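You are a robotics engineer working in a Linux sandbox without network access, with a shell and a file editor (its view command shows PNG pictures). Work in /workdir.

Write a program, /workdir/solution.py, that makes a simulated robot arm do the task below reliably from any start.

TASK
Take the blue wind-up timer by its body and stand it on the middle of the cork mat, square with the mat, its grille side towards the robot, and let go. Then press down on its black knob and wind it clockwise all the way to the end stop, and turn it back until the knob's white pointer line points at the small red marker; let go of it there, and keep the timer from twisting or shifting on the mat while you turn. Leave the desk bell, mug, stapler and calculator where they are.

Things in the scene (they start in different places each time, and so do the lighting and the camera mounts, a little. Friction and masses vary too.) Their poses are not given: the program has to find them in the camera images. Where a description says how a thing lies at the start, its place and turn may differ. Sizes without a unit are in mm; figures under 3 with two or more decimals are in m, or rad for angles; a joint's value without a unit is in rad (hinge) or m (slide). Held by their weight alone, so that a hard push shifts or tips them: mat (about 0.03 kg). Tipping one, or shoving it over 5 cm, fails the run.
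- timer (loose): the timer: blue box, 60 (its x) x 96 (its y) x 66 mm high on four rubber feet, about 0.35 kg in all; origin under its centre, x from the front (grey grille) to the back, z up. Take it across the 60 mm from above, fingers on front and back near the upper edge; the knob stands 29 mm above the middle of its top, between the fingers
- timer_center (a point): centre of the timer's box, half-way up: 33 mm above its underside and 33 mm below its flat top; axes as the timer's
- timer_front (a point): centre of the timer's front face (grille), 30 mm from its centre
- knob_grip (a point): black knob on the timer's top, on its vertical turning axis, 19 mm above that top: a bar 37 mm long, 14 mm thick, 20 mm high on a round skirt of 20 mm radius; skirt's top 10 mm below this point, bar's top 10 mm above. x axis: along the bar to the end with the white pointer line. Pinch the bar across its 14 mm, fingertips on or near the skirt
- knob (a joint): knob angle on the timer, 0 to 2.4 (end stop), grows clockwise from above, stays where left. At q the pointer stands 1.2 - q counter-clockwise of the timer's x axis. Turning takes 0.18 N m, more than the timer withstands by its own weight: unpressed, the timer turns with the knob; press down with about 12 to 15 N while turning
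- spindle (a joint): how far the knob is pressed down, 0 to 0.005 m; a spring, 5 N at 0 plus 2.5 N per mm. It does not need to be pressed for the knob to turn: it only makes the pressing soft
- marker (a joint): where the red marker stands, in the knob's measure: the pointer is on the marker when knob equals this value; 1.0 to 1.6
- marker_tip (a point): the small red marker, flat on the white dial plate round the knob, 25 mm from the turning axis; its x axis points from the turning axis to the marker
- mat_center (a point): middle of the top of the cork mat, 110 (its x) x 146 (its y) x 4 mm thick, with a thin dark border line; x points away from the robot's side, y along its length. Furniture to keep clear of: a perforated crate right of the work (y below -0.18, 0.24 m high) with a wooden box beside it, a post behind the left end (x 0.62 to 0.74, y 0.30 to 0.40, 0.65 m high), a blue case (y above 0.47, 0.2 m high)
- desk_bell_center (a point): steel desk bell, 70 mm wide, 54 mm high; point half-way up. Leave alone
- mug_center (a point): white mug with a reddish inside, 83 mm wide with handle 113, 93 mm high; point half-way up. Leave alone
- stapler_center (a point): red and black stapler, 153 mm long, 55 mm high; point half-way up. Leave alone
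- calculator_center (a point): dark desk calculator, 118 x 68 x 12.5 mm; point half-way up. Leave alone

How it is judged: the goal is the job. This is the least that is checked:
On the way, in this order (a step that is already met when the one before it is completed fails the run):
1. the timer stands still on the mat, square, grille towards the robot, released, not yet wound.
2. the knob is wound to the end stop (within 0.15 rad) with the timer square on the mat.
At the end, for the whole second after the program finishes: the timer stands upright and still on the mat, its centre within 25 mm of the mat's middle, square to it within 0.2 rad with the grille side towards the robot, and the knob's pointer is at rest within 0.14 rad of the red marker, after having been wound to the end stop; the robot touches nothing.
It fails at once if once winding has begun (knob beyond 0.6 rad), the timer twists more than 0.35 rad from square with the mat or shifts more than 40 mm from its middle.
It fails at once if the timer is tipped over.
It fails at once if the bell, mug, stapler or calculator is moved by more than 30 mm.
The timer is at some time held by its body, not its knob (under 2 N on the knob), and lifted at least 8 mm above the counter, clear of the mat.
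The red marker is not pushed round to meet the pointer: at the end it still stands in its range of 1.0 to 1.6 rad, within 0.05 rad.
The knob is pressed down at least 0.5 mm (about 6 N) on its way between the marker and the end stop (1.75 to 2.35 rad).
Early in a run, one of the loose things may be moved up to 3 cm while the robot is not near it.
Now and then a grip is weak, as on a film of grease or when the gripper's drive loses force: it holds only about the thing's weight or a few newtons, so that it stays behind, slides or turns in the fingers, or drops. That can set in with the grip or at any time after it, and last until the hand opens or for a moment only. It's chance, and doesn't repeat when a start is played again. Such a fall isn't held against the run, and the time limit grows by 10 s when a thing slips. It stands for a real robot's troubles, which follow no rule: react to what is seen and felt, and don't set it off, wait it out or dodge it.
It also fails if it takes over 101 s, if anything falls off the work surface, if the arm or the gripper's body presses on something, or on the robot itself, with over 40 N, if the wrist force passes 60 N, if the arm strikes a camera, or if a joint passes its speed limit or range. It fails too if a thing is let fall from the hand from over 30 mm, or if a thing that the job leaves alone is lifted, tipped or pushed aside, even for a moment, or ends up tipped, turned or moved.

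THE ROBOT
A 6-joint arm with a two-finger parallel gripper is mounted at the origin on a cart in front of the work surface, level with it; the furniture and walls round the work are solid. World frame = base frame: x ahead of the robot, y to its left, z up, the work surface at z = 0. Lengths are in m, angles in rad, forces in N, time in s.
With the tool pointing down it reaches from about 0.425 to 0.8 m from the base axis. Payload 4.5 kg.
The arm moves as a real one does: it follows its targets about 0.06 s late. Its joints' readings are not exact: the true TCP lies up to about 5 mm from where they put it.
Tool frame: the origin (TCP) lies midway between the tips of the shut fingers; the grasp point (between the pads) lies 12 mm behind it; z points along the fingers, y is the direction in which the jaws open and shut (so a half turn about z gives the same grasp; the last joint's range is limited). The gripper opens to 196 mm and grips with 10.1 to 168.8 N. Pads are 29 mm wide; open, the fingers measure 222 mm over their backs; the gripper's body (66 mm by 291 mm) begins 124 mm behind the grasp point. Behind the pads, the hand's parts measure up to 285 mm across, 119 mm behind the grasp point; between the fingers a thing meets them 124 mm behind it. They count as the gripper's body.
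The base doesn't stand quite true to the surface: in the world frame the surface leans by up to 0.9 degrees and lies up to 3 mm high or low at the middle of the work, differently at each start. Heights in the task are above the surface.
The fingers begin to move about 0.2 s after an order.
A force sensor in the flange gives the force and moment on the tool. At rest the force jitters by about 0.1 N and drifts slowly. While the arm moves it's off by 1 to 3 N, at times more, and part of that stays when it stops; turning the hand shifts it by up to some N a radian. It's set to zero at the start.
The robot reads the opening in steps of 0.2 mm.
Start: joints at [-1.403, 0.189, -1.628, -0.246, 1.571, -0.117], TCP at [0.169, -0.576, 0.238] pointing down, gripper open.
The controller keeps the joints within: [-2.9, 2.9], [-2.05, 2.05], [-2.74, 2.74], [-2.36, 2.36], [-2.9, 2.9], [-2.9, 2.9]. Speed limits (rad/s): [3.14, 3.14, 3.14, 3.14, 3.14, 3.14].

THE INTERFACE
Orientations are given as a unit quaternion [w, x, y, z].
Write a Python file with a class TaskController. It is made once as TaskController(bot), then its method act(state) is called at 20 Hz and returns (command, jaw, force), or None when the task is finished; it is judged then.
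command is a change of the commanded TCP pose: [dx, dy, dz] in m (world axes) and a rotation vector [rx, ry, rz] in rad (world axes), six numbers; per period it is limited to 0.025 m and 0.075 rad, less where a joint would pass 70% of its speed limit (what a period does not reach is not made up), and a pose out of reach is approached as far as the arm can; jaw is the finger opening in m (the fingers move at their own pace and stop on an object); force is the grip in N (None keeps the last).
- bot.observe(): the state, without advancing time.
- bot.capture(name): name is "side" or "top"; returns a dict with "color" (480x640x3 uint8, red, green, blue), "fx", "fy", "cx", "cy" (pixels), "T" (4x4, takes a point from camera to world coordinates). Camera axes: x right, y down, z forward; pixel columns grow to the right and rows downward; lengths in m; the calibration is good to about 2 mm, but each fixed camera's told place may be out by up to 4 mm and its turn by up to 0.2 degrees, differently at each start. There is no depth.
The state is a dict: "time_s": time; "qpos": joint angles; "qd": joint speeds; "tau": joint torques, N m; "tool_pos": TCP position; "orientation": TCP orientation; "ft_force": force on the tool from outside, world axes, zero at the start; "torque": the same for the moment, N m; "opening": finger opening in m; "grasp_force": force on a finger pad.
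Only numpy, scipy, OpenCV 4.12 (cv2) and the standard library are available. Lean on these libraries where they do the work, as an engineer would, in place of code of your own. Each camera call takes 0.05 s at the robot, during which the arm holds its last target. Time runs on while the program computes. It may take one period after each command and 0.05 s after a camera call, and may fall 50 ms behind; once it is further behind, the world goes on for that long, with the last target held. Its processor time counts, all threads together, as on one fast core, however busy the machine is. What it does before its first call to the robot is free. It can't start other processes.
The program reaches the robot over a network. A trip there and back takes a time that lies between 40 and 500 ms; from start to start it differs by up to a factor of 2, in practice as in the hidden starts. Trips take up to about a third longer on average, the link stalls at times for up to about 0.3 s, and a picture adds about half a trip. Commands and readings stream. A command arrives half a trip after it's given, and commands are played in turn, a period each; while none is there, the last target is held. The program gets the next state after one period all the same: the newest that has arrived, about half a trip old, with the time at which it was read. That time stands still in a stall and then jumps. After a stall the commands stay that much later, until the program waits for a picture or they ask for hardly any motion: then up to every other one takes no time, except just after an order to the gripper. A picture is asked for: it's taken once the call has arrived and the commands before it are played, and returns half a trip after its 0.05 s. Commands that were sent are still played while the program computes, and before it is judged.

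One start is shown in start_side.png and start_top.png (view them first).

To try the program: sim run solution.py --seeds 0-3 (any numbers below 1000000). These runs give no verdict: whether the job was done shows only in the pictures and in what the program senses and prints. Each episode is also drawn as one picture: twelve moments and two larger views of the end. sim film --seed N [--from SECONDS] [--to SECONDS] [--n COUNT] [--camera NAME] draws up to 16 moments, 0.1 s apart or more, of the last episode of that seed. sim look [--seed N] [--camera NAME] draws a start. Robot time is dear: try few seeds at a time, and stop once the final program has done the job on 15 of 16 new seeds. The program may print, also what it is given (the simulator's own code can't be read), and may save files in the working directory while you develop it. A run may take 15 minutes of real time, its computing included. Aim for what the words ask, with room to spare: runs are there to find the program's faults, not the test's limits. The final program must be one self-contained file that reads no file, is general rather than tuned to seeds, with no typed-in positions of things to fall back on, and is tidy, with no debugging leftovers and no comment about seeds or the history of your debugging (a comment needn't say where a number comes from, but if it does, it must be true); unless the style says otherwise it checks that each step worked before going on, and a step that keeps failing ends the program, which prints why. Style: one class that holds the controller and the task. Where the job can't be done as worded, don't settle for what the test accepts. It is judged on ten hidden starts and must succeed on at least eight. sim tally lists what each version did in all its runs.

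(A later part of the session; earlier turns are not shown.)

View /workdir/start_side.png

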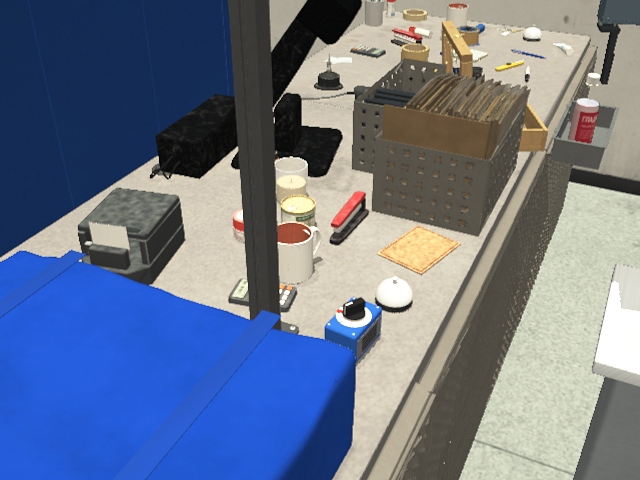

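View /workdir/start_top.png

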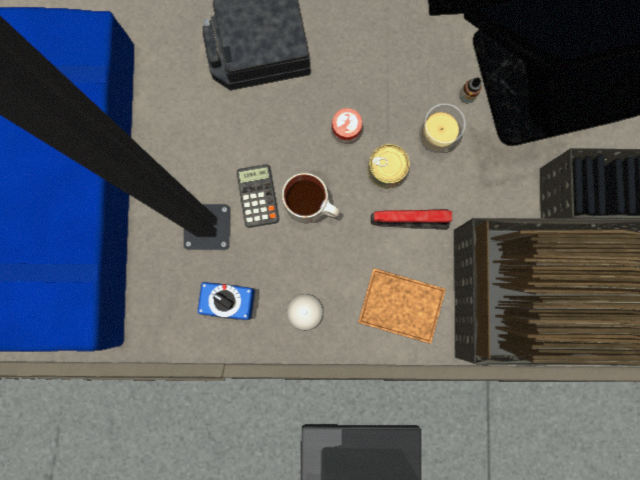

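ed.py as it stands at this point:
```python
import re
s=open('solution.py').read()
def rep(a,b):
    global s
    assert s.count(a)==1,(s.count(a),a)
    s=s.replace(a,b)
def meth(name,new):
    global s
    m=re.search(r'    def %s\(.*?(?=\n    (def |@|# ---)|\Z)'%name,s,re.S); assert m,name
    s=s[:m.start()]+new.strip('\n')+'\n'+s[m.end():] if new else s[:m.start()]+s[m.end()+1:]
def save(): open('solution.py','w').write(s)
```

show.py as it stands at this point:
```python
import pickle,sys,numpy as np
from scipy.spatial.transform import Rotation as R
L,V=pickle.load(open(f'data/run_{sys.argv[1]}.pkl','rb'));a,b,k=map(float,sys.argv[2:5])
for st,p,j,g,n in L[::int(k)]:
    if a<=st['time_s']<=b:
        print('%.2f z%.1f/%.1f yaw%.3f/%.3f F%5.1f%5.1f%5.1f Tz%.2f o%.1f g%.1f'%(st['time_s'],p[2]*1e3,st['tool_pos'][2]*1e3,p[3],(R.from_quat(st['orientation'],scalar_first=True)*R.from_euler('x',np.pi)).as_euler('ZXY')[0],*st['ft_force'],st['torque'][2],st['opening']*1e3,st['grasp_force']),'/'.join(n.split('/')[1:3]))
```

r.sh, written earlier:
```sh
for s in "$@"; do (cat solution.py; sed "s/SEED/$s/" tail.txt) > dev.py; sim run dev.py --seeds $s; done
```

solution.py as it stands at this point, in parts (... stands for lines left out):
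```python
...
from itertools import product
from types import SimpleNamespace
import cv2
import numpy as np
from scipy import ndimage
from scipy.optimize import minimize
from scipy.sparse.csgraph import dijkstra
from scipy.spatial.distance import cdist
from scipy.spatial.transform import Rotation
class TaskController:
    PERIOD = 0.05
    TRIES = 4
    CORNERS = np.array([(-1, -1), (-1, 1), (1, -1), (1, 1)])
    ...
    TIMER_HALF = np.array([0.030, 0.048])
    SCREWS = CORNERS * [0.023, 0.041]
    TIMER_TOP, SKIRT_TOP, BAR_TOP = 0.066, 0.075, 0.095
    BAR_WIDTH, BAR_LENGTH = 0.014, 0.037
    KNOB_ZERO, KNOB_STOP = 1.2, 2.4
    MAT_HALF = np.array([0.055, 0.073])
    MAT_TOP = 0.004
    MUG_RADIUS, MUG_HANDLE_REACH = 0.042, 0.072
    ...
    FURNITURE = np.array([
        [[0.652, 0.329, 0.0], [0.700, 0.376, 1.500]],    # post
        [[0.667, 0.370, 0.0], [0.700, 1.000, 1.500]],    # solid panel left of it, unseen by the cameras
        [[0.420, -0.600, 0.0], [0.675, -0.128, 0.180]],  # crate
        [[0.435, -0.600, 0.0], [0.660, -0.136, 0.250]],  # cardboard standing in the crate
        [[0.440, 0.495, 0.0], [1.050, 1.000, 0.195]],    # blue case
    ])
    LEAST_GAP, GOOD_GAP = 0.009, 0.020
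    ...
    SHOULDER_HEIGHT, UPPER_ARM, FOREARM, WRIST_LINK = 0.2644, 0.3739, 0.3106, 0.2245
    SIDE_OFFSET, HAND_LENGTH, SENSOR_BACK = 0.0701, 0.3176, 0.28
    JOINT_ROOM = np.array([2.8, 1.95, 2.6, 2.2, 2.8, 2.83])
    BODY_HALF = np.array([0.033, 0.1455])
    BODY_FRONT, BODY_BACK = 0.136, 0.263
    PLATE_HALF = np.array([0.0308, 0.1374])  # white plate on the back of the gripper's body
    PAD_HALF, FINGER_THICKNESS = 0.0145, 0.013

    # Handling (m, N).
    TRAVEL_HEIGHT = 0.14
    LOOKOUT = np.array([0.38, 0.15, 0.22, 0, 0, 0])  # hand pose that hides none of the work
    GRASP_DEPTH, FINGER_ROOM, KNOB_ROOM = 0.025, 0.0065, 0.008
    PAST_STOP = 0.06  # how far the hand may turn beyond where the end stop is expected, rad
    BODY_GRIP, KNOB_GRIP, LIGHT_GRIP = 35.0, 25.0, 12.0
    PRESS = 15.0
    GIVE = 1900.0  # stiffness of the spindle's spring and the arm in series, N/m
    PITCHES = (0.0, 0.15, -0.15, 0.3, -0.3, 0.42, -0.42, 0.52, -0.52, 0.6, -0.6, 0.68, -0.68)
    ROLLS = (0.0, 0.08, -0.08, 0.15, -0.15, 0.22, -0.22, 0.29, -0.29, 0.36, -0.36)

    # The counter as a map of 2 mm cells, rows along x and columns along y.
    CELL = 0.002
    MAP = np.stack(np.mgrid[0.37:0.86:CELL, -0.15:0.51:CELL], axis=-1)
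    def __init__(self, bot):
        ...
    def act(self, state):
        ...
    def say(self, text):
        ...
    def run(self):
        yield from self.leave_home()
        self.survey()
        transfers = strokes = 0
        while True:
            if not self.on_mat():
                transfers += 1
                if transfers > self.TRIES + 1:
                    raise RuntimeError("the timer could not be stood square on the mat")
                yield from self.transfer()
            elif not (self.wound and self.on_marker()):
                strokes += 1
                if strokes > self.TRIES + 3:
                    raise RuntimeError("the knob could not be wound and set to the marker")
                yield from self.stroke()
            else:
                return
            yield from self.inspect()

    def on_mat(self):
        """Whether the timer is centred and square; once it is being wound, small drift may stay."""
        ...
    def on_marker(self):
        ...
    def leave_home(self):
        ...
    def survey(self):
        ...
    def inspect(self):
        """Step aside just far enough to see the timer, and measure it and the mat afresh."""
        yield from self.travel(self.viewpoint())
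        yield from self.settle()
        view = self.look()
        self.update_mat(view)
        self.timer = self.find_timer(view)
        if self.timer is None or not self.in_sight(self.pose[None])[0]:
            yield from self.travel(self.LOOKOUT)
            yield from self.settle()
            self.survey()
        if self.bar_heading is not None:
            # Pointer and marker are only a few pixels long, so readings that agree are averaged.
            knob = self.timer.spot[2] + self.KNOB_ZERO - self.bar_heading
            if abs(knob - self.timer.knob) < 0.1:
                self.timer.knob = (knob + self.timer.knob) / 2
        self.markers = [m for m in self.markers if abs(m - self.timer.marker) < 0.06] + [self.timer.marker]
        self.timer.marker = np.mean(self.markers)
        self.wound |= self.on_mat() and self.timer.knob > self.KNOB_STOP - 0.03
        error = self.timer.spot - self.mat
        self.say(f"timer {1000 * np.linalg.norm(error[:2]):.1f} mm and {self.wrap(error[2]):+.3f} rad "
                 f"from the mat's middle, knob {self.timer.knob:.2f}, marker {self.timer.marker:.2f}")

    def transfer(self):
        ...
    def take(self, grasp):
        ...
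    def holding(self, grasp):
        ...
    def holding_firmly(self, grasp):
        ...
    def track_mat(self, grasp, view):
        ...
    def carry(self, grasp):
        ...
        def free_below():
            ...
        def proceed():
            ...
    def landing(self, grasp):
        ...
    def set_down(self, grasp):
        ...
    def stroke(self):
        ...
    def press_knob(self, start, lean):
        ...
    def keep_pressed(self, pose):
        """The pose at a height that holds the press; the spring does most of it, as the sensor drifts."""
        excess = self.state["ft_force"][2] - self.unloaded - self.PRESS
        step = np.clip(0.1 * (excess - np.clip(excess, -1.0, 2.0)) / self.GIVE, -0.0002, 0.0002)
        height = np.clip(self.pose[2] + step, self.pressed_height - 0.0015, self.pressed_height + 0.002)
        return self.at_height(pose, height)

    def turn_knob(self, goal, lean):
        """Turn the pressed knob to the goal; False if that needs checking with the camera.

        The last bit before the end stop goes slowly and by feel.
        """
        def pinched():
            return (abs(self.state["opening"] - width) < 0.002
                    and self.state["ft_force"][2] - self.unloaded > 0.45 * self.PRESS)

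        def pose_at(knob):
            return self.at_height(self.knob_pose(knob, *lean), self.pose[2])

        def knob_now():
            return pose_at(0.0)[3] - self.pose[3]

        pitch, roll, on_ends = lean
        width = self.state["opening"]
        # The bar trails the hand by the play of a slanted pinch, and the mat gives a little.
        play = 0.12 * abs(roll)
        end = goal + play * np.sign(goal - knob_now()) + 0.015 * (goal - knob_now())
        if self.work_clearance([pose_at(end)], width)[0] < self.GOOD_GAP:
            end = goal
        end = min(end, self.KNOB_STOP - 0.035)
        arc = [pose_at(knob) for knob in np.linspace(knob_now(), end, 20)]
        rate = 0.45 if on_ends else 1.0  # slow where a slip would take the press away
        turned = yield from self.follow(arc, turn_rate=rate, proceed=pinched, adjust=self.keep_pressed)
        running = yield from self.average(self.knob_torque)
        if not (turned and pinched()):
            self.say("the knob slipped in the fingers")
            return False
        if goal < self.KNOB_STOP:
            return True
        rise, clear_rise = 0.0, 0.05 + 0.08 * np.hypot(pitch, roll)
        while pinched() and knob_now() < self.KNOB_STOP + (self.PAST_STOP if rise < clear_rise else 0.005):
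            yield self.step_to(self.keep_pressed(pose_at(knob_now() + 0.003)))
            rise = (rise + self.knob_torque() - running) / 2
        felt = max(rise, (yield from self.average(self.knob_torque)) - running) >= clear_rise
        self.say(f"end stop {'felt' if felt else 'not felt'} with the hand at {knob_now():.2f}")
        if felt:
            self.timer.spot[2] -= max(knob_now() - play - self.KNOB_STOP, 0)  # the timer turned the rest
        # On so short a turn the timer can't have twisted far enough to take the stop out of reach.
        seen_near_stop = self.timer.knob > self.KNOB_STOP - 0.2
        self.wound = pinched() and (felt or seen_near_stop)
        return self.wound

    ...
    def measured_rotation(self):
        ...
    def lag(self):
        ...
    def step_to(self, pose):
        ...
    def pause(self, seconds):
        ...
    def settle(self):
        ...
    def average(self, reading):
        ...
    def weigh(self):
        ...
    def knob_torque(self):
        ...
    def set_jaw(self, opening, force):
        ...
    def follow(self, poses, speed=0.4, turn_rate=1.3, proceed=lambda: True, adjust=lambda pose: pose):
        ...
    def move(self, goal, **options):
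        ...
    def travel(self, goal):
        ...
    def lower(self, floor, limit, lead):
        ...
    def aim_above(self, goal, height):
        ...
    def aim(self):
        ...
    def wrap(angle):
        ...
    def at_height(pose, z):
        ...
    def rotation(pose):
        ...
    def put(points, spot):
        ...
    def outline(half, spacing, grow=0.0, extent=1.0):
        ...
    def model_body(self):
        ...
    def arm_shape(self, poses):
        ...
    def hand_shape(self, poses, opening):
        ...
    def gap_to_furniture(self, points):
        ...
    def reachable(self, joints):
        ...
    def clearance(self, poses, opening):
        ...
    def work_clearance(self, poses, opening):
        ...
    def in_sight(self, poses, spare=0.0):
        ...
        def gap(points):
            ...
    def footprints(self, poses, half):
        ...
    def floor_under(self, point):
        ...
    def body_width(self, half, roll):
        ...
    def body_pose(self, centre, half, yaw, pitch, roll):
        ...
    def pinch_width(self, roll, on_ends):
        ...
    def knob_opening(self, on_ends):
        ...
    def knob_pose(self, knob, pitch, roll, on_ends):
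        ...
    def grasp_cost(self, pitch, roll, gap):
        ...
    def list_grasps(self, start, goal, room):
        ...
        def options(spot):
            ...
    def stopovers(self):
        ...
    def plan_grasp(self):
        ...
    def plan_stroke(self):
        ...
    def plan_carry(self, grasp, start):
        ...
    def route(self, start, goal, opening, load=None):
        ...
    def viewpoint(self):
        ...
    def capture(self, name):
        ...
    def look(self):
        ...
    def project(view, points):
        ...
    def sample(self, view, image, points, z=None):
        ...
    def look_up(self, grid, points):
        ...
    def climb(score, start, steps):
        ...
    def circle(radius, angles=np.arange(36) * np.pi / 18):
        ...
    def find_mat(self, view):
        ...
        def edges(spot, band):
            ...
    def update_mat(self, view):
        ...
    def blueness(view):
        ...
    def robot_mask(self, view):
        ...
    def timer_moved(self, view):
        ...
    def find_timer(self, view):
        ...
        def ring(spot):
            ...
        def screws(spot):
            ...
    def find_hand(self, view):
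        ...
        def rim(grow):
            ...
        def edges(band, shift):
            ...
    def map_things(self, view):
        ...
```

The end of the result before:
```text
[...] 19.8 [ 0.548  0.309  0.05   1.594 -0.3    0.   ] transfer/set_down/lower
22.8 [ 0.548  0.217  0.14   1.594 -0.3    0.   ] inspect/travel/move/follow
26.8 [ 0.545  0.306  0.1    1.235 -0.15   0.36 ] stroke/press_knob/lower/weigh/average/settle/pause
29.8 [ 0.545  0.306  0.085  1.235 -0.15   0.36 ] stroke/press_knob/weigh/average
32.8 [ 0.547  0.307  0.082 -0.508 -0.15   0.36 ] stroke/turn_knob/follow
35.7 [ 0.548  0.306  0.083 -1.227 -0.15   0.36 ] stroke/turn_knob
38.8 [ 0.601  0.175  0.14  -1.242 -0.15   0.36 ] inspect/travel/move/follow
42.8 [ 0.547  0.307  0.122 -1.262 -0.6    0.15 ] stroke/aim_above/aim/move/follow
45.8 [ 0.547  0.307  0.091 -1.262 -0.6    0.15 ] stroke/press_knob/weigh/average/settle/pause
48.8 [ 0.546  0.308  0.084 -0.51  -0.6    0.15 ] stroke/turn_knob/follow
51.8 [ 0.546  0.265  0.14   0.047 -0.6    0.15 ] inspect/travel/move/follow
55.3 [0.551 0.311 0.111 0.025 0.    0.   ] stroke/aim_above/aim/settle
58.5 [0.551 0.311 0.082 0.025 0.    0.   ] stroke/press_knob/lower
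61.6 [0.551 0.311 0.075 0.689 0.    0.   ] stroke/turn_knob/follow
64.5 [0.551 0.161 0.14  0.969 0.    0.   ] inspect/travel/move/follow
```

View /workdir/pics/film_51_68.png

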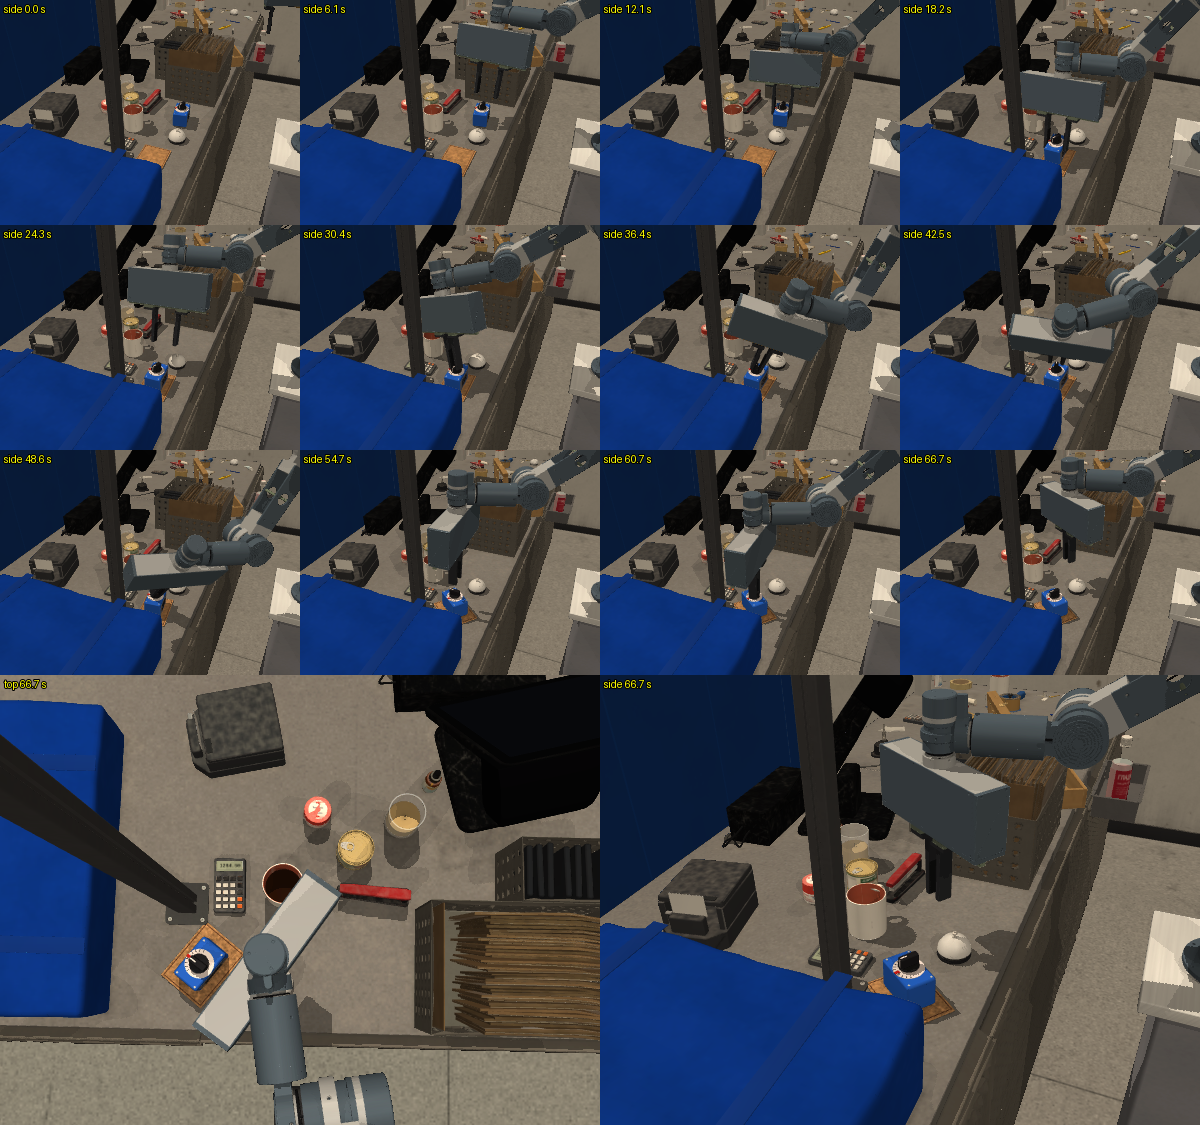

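```bash
cd /workdir && python3 - <<'E'
from ed import *
rep('''    PRESS = 15.0
''','''    PRESS = 16.0  # at 12 N the mat can spin on a smooth counter, and the press dips as the arm swings
''')
rep('''        step = np.clip(0.1 * (excess - np.clip(excess, -1.0, 2.0)) / self.GIVE, -0.0002, 0.0002)
        height = np.clip(self.pose[2] + step, self.pressed_height - 0.0015, self.pressed_height + 0.002)
''','''        step = np.clip(0.1 * (excess - np.clip(excess, -0.5, 1.5)) / self.GIVE, -0.0002, 0.0002)
        height = np.clip(self.pose[2] + step, self.pressed_height - 0.0035, self.pressed_height + 0.002)
''')
rep('''        rate = 0.45 if on_ends else 1.0  # slow where a slip would take the press away
''','''        # Slowly where a slip would take the press away, or the swing of a leaning hand disturbs it.
        rate = 0.45 if on_ends else 1.0 - 0.7 * np.hypot(pitch, roll)
''')
rep('''        self.survey()
        transfers = strokes = 0
        while True:
            if not self.on_mat():
''','''        self.survey()
        transfers = strokes = 0
        mat_yaw = self.mat[2]
        while not (self.on_mat() and self.wound and self.on_marker()):
            if not self.on_mat():
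''')
rep('''                yield from self.transfer()
            elif not (self.wound and self.on_marker()):
''','''                yield from self.transfer()
            else:
''')
rep('''            else:
                return
            yield from self.inspect()
''','''            yield from self.inspect()
        if abs(self.mat[2] - mat_yaw) > 0.3:
            raise RuntimeError("the knob is set, but mat and timer have turned together on the counter")
''')
rep('''                 f"from the mat's middle, knob {self.timer.knob:.2f}, marker {self.timer.marker:.2f}")
''','''                 f"from the mat's middle, mat at {self.mat[2]:+.2f} rad, "
                 f"knob {self.timer.knob:.2f}, marker {self.timer.marker:.2f}")
''')
save()
E
awk 'length>110' solution.py; bash r.sh 68 | grep -vE "s    (mat|hand|moved|timer)"; python3 show.py 68 27 64 9 | grep turn_knob
```

```text
seed 68: ran (44.52 s, 1.06 s of it while the program computed)
  peaks (forces smoothed over 0.04 s; joint_speed as a share of its limit): {'wrist_N': 21.83, 'joint_speed': 0.52}
  printed:
     12.2 s  the mat has been moved
     23.7 s  timer 2.0 mm and -0.003 rad from the mat's middle, mat at +0.02 rad, knob -0.02, marker 1.12
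     37.2 s  end stop felt with the hand at 2.41
     43.0 s  timer 3.0 mm and +0.005 rad from the mat's middle, mat at +0.02 rad, knob 1.10, marker 1.12
     43.0 s  done
seed 68 drawn, picture: /workdir/pics/film_52_68.png
1 run
30.64 z82.7/84.9 yaw1.238/1.241 F -4.1 -2.7 16.1 Tz0.41 o17.7 g10.9 turn_knob/follow
31.09 z82.7/84.2 yaw1.175/1.218 F -3.7 -2.1 16.9 Tz0.49 o17.7 g11.3 turn_knob/follow
31.54 z82.7/84.5 yaw1.029/1.112 F -3.1 -1.3 15.8 Tz0.40 o17.7 g11.4 turn_knob/follow
31.98 z82.7/84.6 yaw0.812/0.932 F -1.6 -1.6 15.6 Tz0.31 o17.7 g11.3 turn_knob/follow
32.44 z82.6/84.8 yaw0.538/0.679 F -0.0 -1.1 14.8 Tz0.17 o17.7 g11.0 turn_knob/follow
32.89 z82.2/85.7 yaw0.228/0.384 F -1.9  0.1 13.4 Tz0.17 o17.7 g10.2 turn_knob/follow
33.33 z81.4/85.2 yaw-0.095/0.070 F -0.8 -2.2 14.8 Tz0.08 o17.7 g10.1 turn_knob/follow
33.79 z81.2/85.0 yaw-0.408/-0.256 F -0.8 -1.8 14.9 Tz0.03 o17.7 g9.4 turn_knob/follow
34.24 z81.1/84.9 yaw-0.687/-0.555 F -1.7 -2.9 16.0 Tz-0.02 o17.7 g9.6 turn_knob/follow
34.69 z81.1/84.9 yaw-0.912/-0.809 F -1.7 -2.6 16.5 Tz-0.09 o17.7 g9.8 turn_knob/follow
35.14 z81.9/84.3 yaw-1.066/-1.000 F -3.8 -3.5 21.2 Tz-0.12 o17.7 g11.4 turn_knob/follow
35.58 z82.2/84.7 yaw-1.139/-1.111 F -2.8 -2.7 17.4 Tz-0.09 o17.7 g9.8 turn_knob/follow
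36.03 z82.2/84.7 yaw-1.144/-1.143 F -2.6 -1.7 17.0 Tz-0.11 o17.7 g9.8 turn_knob/average
36.48 z82.2/84.7 yaw-1.165/-1.150 F -2.6 -2.3 17.1 Tz-0.09 o17.7 g9.9 turn_knob
36.93 z82.2/84.7 yaw-1.186/-1.177 F -2.5 -2.9 17.3 Tz-0.10 o17.7 g9.9 turn_knob/average
37.38 z82.3/84.7 yaw-1.170/-1.185 F -2.7 -3.0 17.5 Tz-0.09 o17.7 g9.9 turn_knob/follow
37.84 z82.0/85.7 yaw-1.030/-1.118 F -1.2 -1.7 14.1 Tz-0.29 o17.7 g9.8 turn_knob/follow
38.29 z81.4/85.5 yaw-0.772/-0.913 F -0.8 -0.5 14.0 Tz-0.30 o17.7 g10.3 turn_knob/follow
38.74 z81.2/84.5 yaw-0.456/-0.617 F  0.1 -0.2 17.0 Tz-0.33 o17.7 g11.4 turn_knob/follow
39.19 z81.2/84.1 yaw-0.151/-0.297 F  1.8  0.6 16.9 Tz-0.37 o17.7 g11.9 turn_knob/follow
39.62 z81.2/84.1 yaw0.073/-0.037 F  2.3  0.8 15.6 Tz-0.43 o17.7 g12.8 turn_knob/follow
40.08 z81.2/84.1 yaw0.165/0.137 F  1.2  1.8 16.4 Tz-0.43 o17.7 g13.4 turn_knob/follow
```

```bash
cd /workdir && (cat solution.py | sed 's/self.wound = pinched() and (felt or seen_near_stop)/self.wound = pinched() and seen_near_stop/'; sed "s/SEED/68/" tail.txt; cat <<'E'
    def plan_stroke(s):
        l,g=super().plan_stroke()
        if s.wound and s.timer.knob>2.3: l,g=np.array([-.6,.15,0]),[s.timer.marker]
        s.say(f'plan {l} {g}'); return l,g
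E
) > dev.py; sim run dev.py --seeds 68 | grep -vE "s    (mat|hand|moved|timer)"; python3 show.py 68 42 70 7 | grep turn_knob
```

```text
seed 68: ran (68.14 s, 1.51 s of it while the program computed)
  peaks (forces smoothed over 0.04 s; joint_speed as a share of its limit): {'wrist_N': 22.7, 'joint_speed': 0.52}
  printed:
     12.1 s  the mat has been moved
     23.4 s  timer 2.0 mm and -0.003 rad from the mat's middle, mat at +0.02 rad, knob -0.02, marker 1.12
     23.4 s  plan [-0.15  0.36  0.  ] [2.4, np.float64(1.1211501928022167)]
     37.1 s  end stop felt with the hand at 2.41
     40.3 s  timer 1.9 mm and +0.001 rad from the mat's middle, mat at -0.02 rad, knob 2.41, marker 1.12
     40.3 s  plan [-0.6   0.15  0.  ] [np.float64(1.1181977628805595)]
     55.0 s  timer 3.2 mm and +0.038 rad from the mat's middle, mat at +0.00 rad, knob 1.18, marker 1.12
     55.0 s  plan [0. 0. 0.] [np.float64(1.1184828185459346)]
     66.7 s  timer 2.9 mm and +0.040 rad from the mat's middle, mat at +0.01 rad, knob 1.13, marker 1.12
     66.7 s  done
seed 68 drawn, picture: /workdir/pics/film_53_68.png
1 run
48.46 z83.8/86.7 yaw-1.224/-1.225 F -5.1 -0.6 16.6 Tz-0.66 o15.8 g13.4 turn_knob/follow
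48.80 z83.8/86.3 yaw-1.177/-1.214 F -6.7  1.7 18.7 Tz-0.79 o15.8 g12.7 turn_knob/follow
49.14 z83.9/86.2 yaw-1.076/-1.152 F -3.8  3.5 16.6 Tz-0.36 o15.8 g12.0 turn_knob/follow
49.50 z83.7/87.4 yaw-0.928/-1.031 F -2.2  2.0 13.9 Tz-0.32 o15.8 g12.1 turn_knob/follow
49.86 z83.0/87.1 yaw-0.749/-0.867 F -3.1  1.4 14.7 Tz-0.42 o15.8 g12.8 turn_knob/follow
50.21 z82.6/86.6 yaw-0.555/-0.681 F -4.0  0.7 14.8 Tz-0.51 o15.8 g13.6 turn_knob/follow
50.55 z82.4/86.3 yaw-0.363/-0.491 F -4.9  0.3 15.3 Tz-0.58 o15.8 g14.1 turn_knob/follow
50.90 z82.2/86.0 yaw-0.191/-0.304 F -3.8 -1.0 15.7 Tz-0.63 o15.8 g14.6 turn_knob/follow
51.26 z81.8/85.9 yaw-0.056/-0.140 F -1.8  0.1 14.6 Tz-0.48 o15.8 g14.6 turn_knob/follow
51.61 z81.5/85.6 yaw0.031/-0.020 F -1.4 -0.7 15.6 Tz-0.53 o15.8 g15.2 turn_knob/follow
51.93 z81.3/85.5 yaw0.061/0.044 F -1.8  0.0 15.3 Tz-0.53 o15.8 g15.3 turn_knob/follow
52.31 z81.3/85.4 yaw0.061/0.059 F -1.2  0.4 15.5 Tz-0.53 o15.8 g15.4 turn_knob/average
63.60 z74.2/77.1 yaw0.117/0.061 F -4.9 -0.2 16.2 Tz-0.12 o14.0 g29.5 turn_knob/follow
63.96 z74.2/77.1 yaw0.123/0.121 F -4.1 -0.8 15.8 Tz-0.18 o14.0 g30.0 turn_knob/average
```

```bash
cd /workdir && md5sum solution.py; cp solution.py data/v_b.py; sim run solution.py --seeds 300-307
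```

```text
3a0989401d8e976593dc631ea91c78f6  solution.py
seed 300: ran (46.68 s, 0.92 s of it while the program computed)
  peaks (forces smoothed over 0.04 s; joint_speed as a share of its limit): {'wrist_N': 17.57, 'joint_speed': 0.43}
  printed:
      7.3 s  the timer has been moved
      8.9 s  timer 143.1 mm and +2.761 rad from the mat's middle, mat at +0.14 rad, knob 0.11, marker 1.22
     27.4 s  timer 2.9 mm and -0.003 rad from the mat's middle, mat at +0.13 rad, knob 0.13, marker 1.22
     40.0 s  end stop felt with the hand at 2.44
     45.2 s  timer 3.2 mm and +0.005 rad from the mat's middle, mat at +0.10 rad, knob 1.24, marker 1.22
     45.2 s  done
seed 301: ran (49.47 s, 0.92 s of it while the program computed)
  peaks (forces smoothed over 0.04 s; joint_speed as a share of its limit): {'wrist_N': 24.91, 'joint_speed': 0.45}
  printed:
      8.0 s  the timer has been moved
      9.7 s  timer 220.9 mm and +2.790 rad from the mat's middle, mat at -0.32 rad, knob 0.07, marker 1.01
     29.5 s  timer 2.2 mm and -0.001 rad from the mat's middle, mat at -0.32 rad, knob 0.14, marker 1.01
     42.5 s  end stop felt with the hand at 2.46
     48.0 s  timer 2.2 mm and -0.002 rad from the mat's middle, mat at -0.34 rad, knob 1.05, marker 1.02
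     48.0 s  done
seed 302: ran (66.53 s, 1.28 s of it while the program computed)
  peaks (forces smoothed over 0.04 s; joint_speed as a share of its limit): {'wrist_N': 17.94, 'joint_speed': 0.4}
  printed:
     12.6 s  the mat has been moved
     24.0 s  timer 1.5 mm and -0.005 rad from the mat's middle, mat at +0.15 rad, knob 0.23, marker 1.45
     38.4 s  end stop not felt with the hand at 2.46
     41.4 s  timer 2.0 mm and -0.028 rad from the mat's middle, mat at +0.11 rad, knob 2.41, marker 1.45
     53.7 s  timer 2.1 mm and -0.028 rad from the mat's middle, mat at +0.17 rad, knob 1.52, marker 1.45
     65.1 s  timer 2.3 mm and -0.027 rad from the mat's middle, mat at +0.20 rad, knob 1.48, marker 1.45
     65.1 s  done
seed 303: ran (46.88 s, 0.95 s of it while the program computed)
  peaks (forces smoothed over 0.04 s; joint_speed as a share of its limit): {'wrist_N': 17.04, 'joint_speed': 0.52}
  printed:
     14.4 s  the mat has been moved
     26.2 s  timer 1.6 mm and -0.001 rad from the mat's middle, mat at +0.23 rad, knob 0.20, marker 1.09
     39.8 s  end stop felt with the hand at 2.46
     45.4 s  timer 1.6 mm and +0.009 rad from the mat's middle, mat at +0.19 rad, knob 1.12, marker 1.09
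     45.4 s  done
seed 304: ran (72.18 s, 1.35 s of it while the program computed)
  peaks (forces smoothed over 0.04 s; joint_speed as a share of its limit): {'wrist_N': 21.4, 'joint_speed': 0.47}
  printed:
     11.2 s  the mat has been moved
     11.8 s  the timer is slipping
     11.8 s  the timer has left the fingers
     14.2 s  timer 198.8 mm and -0.387 rad from the mat's middle, mat at -0.34 rad, knob 0.23, marker 1.11
     30.8 s  timer 2.1 mm and -0.007 rad from the mat's middle, mat at -0.34 rad, knob 0.22, marker 1.11
     51.0 s  end stop not felt with the hand at 2.46
     53.7 s  timer 1.9 mm and -0.008 rad from the mat's middle, mat at -0.37 rad, knob 2.37, marker 1.10
     64.6 s  end stop felt with the hand at 2.41
     70.8 s  timer 1.9 mm and -0.009 rad from the mat's middle, mat at -0.35 rad, knob 1.14, marker 1.10
     70.8 s  done
seed 305: ran (64.93 s, 1.13 s of it while the program computed)
  peaks (forces smoothed over 0.04 s; joint_speed as a share of its limit): {'wrist_N': 17.72, 'joint_speed': 0.48}
  printed:
     23.8 s  timer 1.6 mm and +0.003 rad from the mat's middle, mat at +0.00 rad, knob 0.33, marker 1.29
     37.2 s  end stop not felt with the hand at 2.46
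     40.3 s  timer 2.1 mm and -0.015 rad from the mat's middle, mat at -0.03 rad, knob 2.38, marker 1.29
     52.9 s  timer 1.8 mm and -0.012 rad from the mat's middle, mat at +0.02 rad, knob 1.37, marker 1.29
     63.5 s  timer 2.2 mm and -0.011 rad from the mat's middle, mat at +0.02 rad, knob 1.33, marker 1.29
     63.5 s  done
seed 306: ran (71.83 s, 1.73 s of it while the program computed)
  peaks (forces smoothed over 0.04 s; joint_speed as a share of its limit): {'wrist_N': 18.8, 'joint_speed': 0.49}
  printed:
     10.1 s  the timer has been moved
     11.5 s  timer 241.4 mm and +1.171 rad from the mat's middle, mat at -0.33 rad, knob 0.05, marker 1.44
     32.5 s  timer 2.2 mm and +0.006 rad from the mat's middle, mat at -0.34 rad, knob 0.07, marker 1.45
     46.6 s  end stop not felt with the hand at 2.46
     49.2 s  timer 2.4 mm and +0.003 rad from the mat's middle, mat at -0.38 rad, knob 2.38, marker 1.46
     60.6 s  timer 2.4 mm and +0.006 rad from the mat's middle, mat at -0.33 rad, knob 1.52, marker 1.46
     70.4 s  timer 2.4 mm and +0.004 rad from the mat's middle, mat at -0.32 rad, knob 1.48, marker 1.46
     70.4 s  done
seed 307: ran (60.83 s, 1.33 s of it while the program computed)
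  peaks (forces smoothed over 0.04 s; joint_speed as a share of its limit): {'wrist_N': 23.99, 'joint_speed': 0.44}
  printed:
     22.7 s  timer 1.4 mm and -0.003 rad from the mat's middle, mat at +0.23 rad, knob 0.16, marker 1.56
     41.1 s  end stop not felt with the hand at 2.46
     43.8 s  timer 1.3 mm and -0.004 rad from the mat's middle, mat at +0.19 rad, knob 2.36, marker 1.56
     53.4 s  end stop felt with the hand at 2.41
     59.4 s  timer 0.6 mm and -0.003 rad from the mat's middle, mat at +0.18 rad, knob 1.58, marker 1.56
     59.4 s  done
seed 300 drawn, picture: /workdir/pics/film_61_300.png
seed 301 drawn, picture: /workdir/pics/film_61_301.png
seed 302 drawn, picture: /workdir/pics/film_61_302.png
seed 303 drawn, picture: /workdir/pics/film_61_303.png
seed 304 drawn, picture: /workdir/pics/film_61_304.png
seed 305 drawn, picture: /workdir/pics/film_61_305.png
seed 306 drawn, picture: /workdir/pics/film_61_306.png
seed 307 drawn, picture: /workdir/pics/film_61_307.png
8 run
```

```bash
cd /workdir && sim film --seed 304 --from 10.8 --to 13 --n 12 --camera side; sim run solution.py --seeds 308-315
```

```text
picture: /workdir/pics/part_6_304.png
seed 308: ran (49.47 s, 1.09 s of it while the program computed)
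  peaks (forces smoothed over 0.04 s; joint_speed as a share of its limit): {'wrist_N': 16.79, 'joint_speed': 0.45}
  printed:
      7.2 s  the timer has been moved
      9.1 s  timer 299.3 mm and -3.045 rad from the mat's middle, mat at +0.19 rad, knob 0.18, marker 1.34
     29.7 s  timer 5.2 mm and -0.008 rad from the mat's middle, mat at +0.19 rad, knob 0.14, marker 1.35
     42.9 s  end stop felt with the hand at 2.46
     48.0 s  timer 5.1 mm and -0.008 rad from the mat's middle, mat at +0.14 rad, knob 1.34, marker 1.34
     48.0 s  done
seed 309: ran (56.78 s, 1.21 s of it while the program computed)
  peaks (forces smoothed over 0.04 s; joint_speed as a share of its limit): {'wrist_N': 21.57, 'joint_speed': 0.42}
  printed:
      9.0 s  the timer has been moved
     11.1 s  timer 349.5 mm and +2.582 rad from the mat's middle, mat at -0.14 rad, knob 0.25, marker 1.50
     35.0 s  timer 1.3 mm and +0.006 rad from the mat's middle, mat at -0.13 rad, knob 0.31, marker 1.50
     50.0 s  end stop felt with the hand at 2.46
     55.3 s  timer 2.0 mm and +0.021 rad from the mat's middle, mat at -0.16 rad, knob 1.53, marker 1.49
     55.3 s  done
seed 310: ran (64.33 s, 1.46 s of it while the program computed)
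  peaks (forces smoothed over 0.04 s; joint_speed as a share of its limit): {'wrist_N': 24.02, 'joint_speed': 0.5}
  printed:
      7.3 s  the timer has been moved
     11.8 s  timer 326.1 mm and -0.020 rad from the mat's middle, mat at +0.13 rad, knob 0.06, marker 1.35
     29.8 s  timer 9.3 mm and -0.004 rad from the mat's middle, mat at +0.13 rad, knob 0.05, marker 1.34
     45.7 s  end stop not felt with the hand at 2.46
     48.1 s  timer 2.3 mm and +0.000 rad from the mat's middle, mat at +0.08 rad, knob 2.34, marker 1.34
     57.1 s  end stop felt with the hand at 2.41
     62.9 s  timer 2.2 mm and +0.010 rad from the mat's middle, mat at +0.07 rad, knob 1.33, marker 1.34
     62.9 s  done
seed 311: ran (58.79 s, 1.27 s of it while the program computed)
  peaks (forces smoothed over 0.04 s; joint_speed as a share of its limit): {'wrist_N': 17.93, 'joint_speed': 0.39}
  printed:
     11.6 s  the mat has been moved
     24.1 s  timer 4.8 mm and -0.002 rad from the mat's middle, mat at -0.30 rad, knob 0.03, marker 1.06
     35.4 s  timer 4.9 mm and -0.004 rad from the mat's middle, mat at -0.32 rad, knob 0.97, marker 1.06
     49.5 s  end stop felt with the hand at 2.41
     57.4 s  timer 4.7 mm and -0.006 rad from the mat's middle, mat at -0.34 rad, knob 1.04, marker 1.06
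     57.4 s  done
seed 312: ran (79.56 s, 1.46 s of it while the program computed)
  peaks (forces smoothed over 0.04 s; joint_speed as a share of its limit): {'wrist_N': 21.45, 'joint_speed': 0.5}
  printed:
      8.4 s  the timer has been moved
     10.2 s  timer 273.5 mm and -2.617 rad from the mat's middle, mat at +0.08 rad, knob 0.19, marker 1.10
     31.9 s  timer 8.9 mm and +0.006 rad from the mat's middle, mat at +0.07 rad, knob 0.21, marker 1.10
     45.5 s  timer 3.0 mm and +0.005 rad from the mat's middle, mat at +0.08 rad, knob 1.47, marker 1.11
     58.7 s  end stop felt with the hand at 2.41
     65.2 s  timer 3.2 mm and +0.006 rad from the mat's middle, mat at +0.06 rad, knob 1.47, marker 1.10
     78.1 s  timer 3.3 mm and +0.011 rad from the mat's middle, mat at +0.07 rad, knob 1.10, marker 1.11
     78.1 s  done
seed 313: ran (42.31 s, 0.75 s of it while the program computed)
  peaks (forces smoothed over 0.04 s; joint_speed as a share of its limit): {'wrist_N': 20.26, 'joint_speed': 0.47}
  printed:
     20.0 s  timer 9.4 mm and -0.007 rad from the mat's middle, mat at +0.14 rad, knob 0.26, marker 1.27
     35.1 s  end stop felt with the hand at 2.46
     40.9 s  timer 2.9 mm and +0.012 rad from the mat's middle, mat at +0.10 rad, knob 1.28, marker 1.27
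     40.9 s  done
seed 314: ran (45.28 s, 0.97 s of it while the program computed)
  peaks (forces smoothed over 0.04 s; joint_speed as a share of its limit): {'wrist_N': 16.66, 'joint_speed': 0.44}
  printed:
     12.8 s  the mat has been moved
     25.9 s  timer 4.4 mm and -0.003 rad from the mat's middle, mat at -0.15 rad, knob 0.03, marker 1.36
     38.9 s  end stop felt with the hand at 2.43
     43.8 s  timer 4.4 mm and -0.001 rad from the mat's middle, mat at -0.16 rad, knob 1.38, marker 1.36
     43.8 s  done
seed 315: ran (48.99 s, 1.02 s of it while the program computed)
  peaks (forces smoothed over 0.04 s; joint_speed as a share of its limit): {'wrist_N': 25.71, 'joint_speed': 0.43}
  printed:
      6.6 s  the timer has been moved
      8.4 s  timer 303.2 mm and +0.112 rad from the mat's middle, mat at +0.17 rad, knob 0.24, marker 1.51
     26.1 s  timer 2.0 mm and +0.001 rad from the mat's middle, mat at +0.17 rad, knob 0.23, marker 1.51
     42.0 s  end stop felt with the hand at 2.46
     47.5 s  timer 2.2 mm and -0.017 rad from the mat's middle, mat at +0.16 rad, knob 1.54, marker 1.51
     47.5 s  done
seed 308 drawn, picture: /workdir/pics/film_69_308.png
seed 309 drawn, picture: /workdir/pics/film_69_309.png
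seed 310 drawn, picture: /workdir/pics/film_69_310.png
seed 311 drawn, picture: /workdir/pics/film_69_311.png
seed 312 drawn, picture: /workdir/pics/film_69_312.png
seed 313 drawn, picture: /workdir/pics/film_69_313.png
seed 314 drawn, picture: /workdir/pics/film_69_314.png
seed 315 drawn, picture: /workdir/pics/film_69_315.png
8 run
```

```bash
cd /workdir && python3 - <<'E'
import cv2,numpy as np,glob
T=[]
for s in range(300,316):
    I=cv2.imread(glob.glob(f'pics/film_*_{s}.png')[0])[675:,:600]
    t=cv2.resize(I[100:370,110:450],None,fx=1.4,fy=1.4,interpolation=cv2.INTER_CUBIC);cv2.putText(t,str(s),(5,22),0,.8,(255,255,255),2);T.append(t)
cv2.imwrite('z.png',np.vstack([np.hstack(T[i*4:i*4+4]) for i in range(4)]))
E
sim tally | tail -15; md5sum solution.py; sim film --seed 300 --from 5 --to 46.6 --n 2 --camera top
```

View /workdir/z.png

View /workdir/pics/part_6_304.png

```text
versions 1-30: 35 runs
version 31, dev.py: 1 runs, on seeds 107; peak wrist force 16 N, highest fall 0 mm, largest shift of a thing to be left alone 0 mm
version 32, dev.py: 1 runs, on seeds 9; peak wrist force 32 N, highest fall 0 mm, largest shift of a thing to be left alone 0 mm
version 33, solution.py: 8 runs, on seeds 200-207; peak wrist force 22 N, highest fall 0 mm, largest shift of a thing to be left alone 3 mm
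version 34, dev.py: 1 runs, on seeds 200; peak wrist force 24 N, highest fall 0 mm, largest shift of a thing to be left alone 3 mm
version 35, dev.py: 1 runs, on seeds 200; peak wrist force 56 N, highest fall 0 mm, largest shift of a thing to be left alone 0 mm
version 36, dev.py: 1 runs, on seeds 38; peak wrist force 18 N, highest fall 0 mm, largest shift of a thing to be left alone 0 mm
version 37, dev.py: 1 runs, on seeds 200; peak wrist force 18 N, highest fall 0 mm, largest shift of a thing to be left alone 0 mm
version 38, dev.py: 1 runs, on seeds 6; peak wrist force 22 N, highest fall 0 mm, largest shift of a thing to be left alone 0 mm
version 39, dev.py: 1 runs, on seeds 68; peak wrist force 18 N, highest fall 0 mm, largest shift of a thing to be left alone 0 mm
version 40, dev.py: 1 runs, on seeds 68; peak wrist force 22 N, highest fall 0 mm, largest shift of a thing to be left alone 0 mm
version 41, dev.py: 1 runs, on seeds 68; peak wrist force 23 N, highest fall 0 mm, largest shift of a thing to be left alone 0 mm
version 42, solution.py as it stands: 16 runs, on seeds 300-315; peak wrist force 26 N, highest fall 0 mm, largest shift of a thing to be left alone 0 mm
3a0989401d8e976593dc631ea91c78f6  solution.py
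picture: /workdir/pics/part_7_300.png
```

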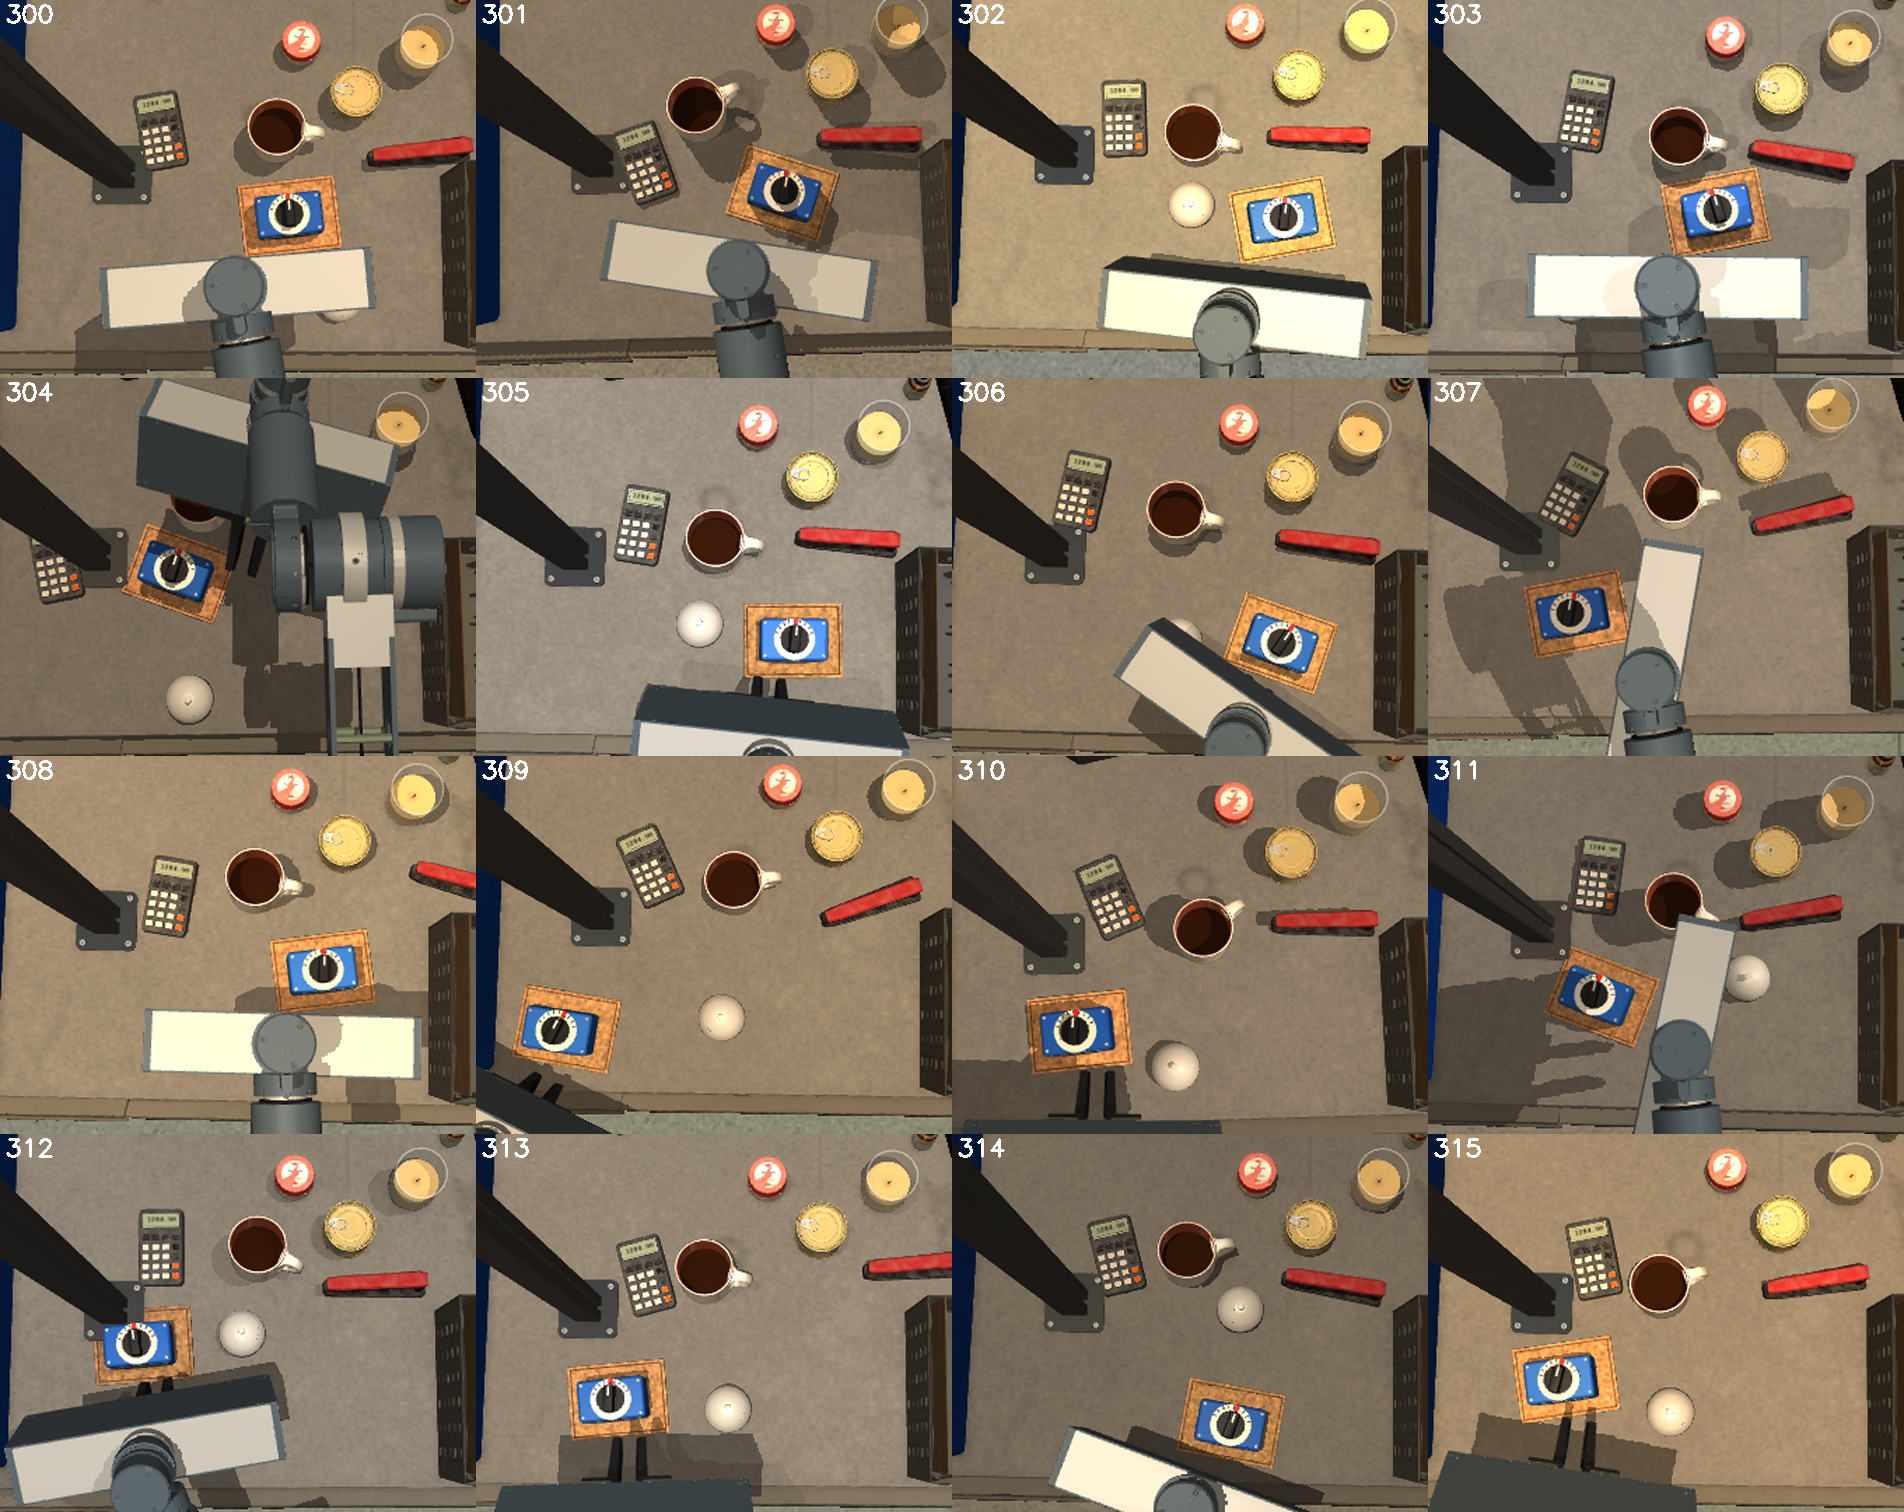

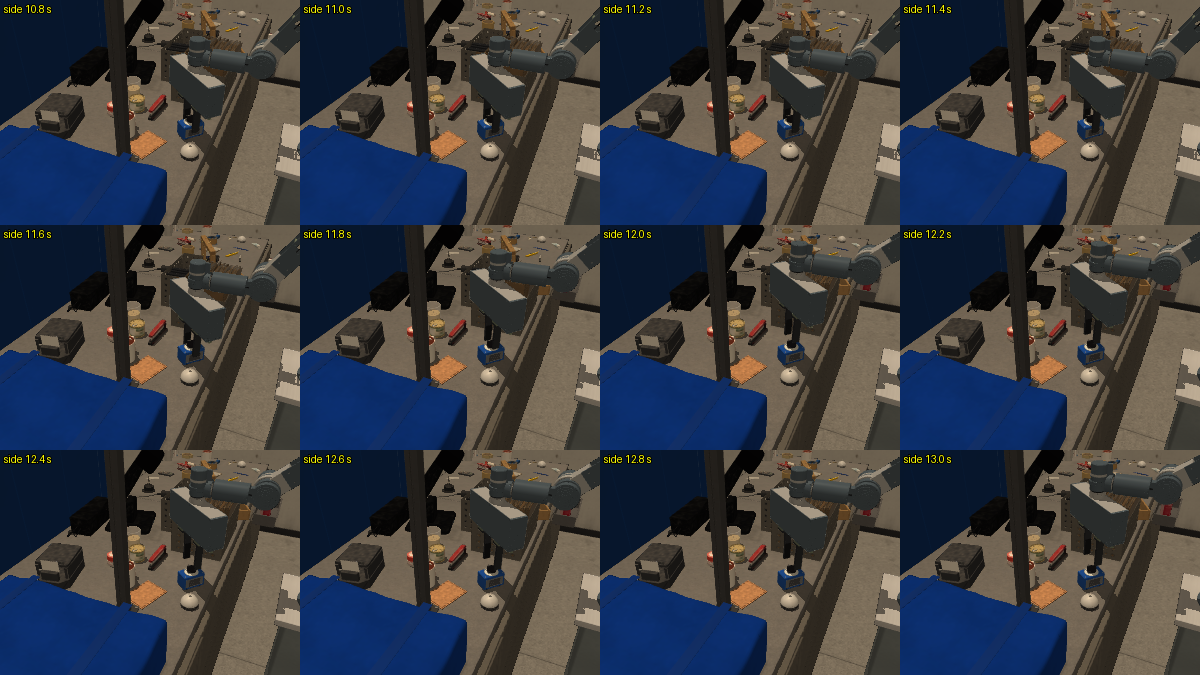

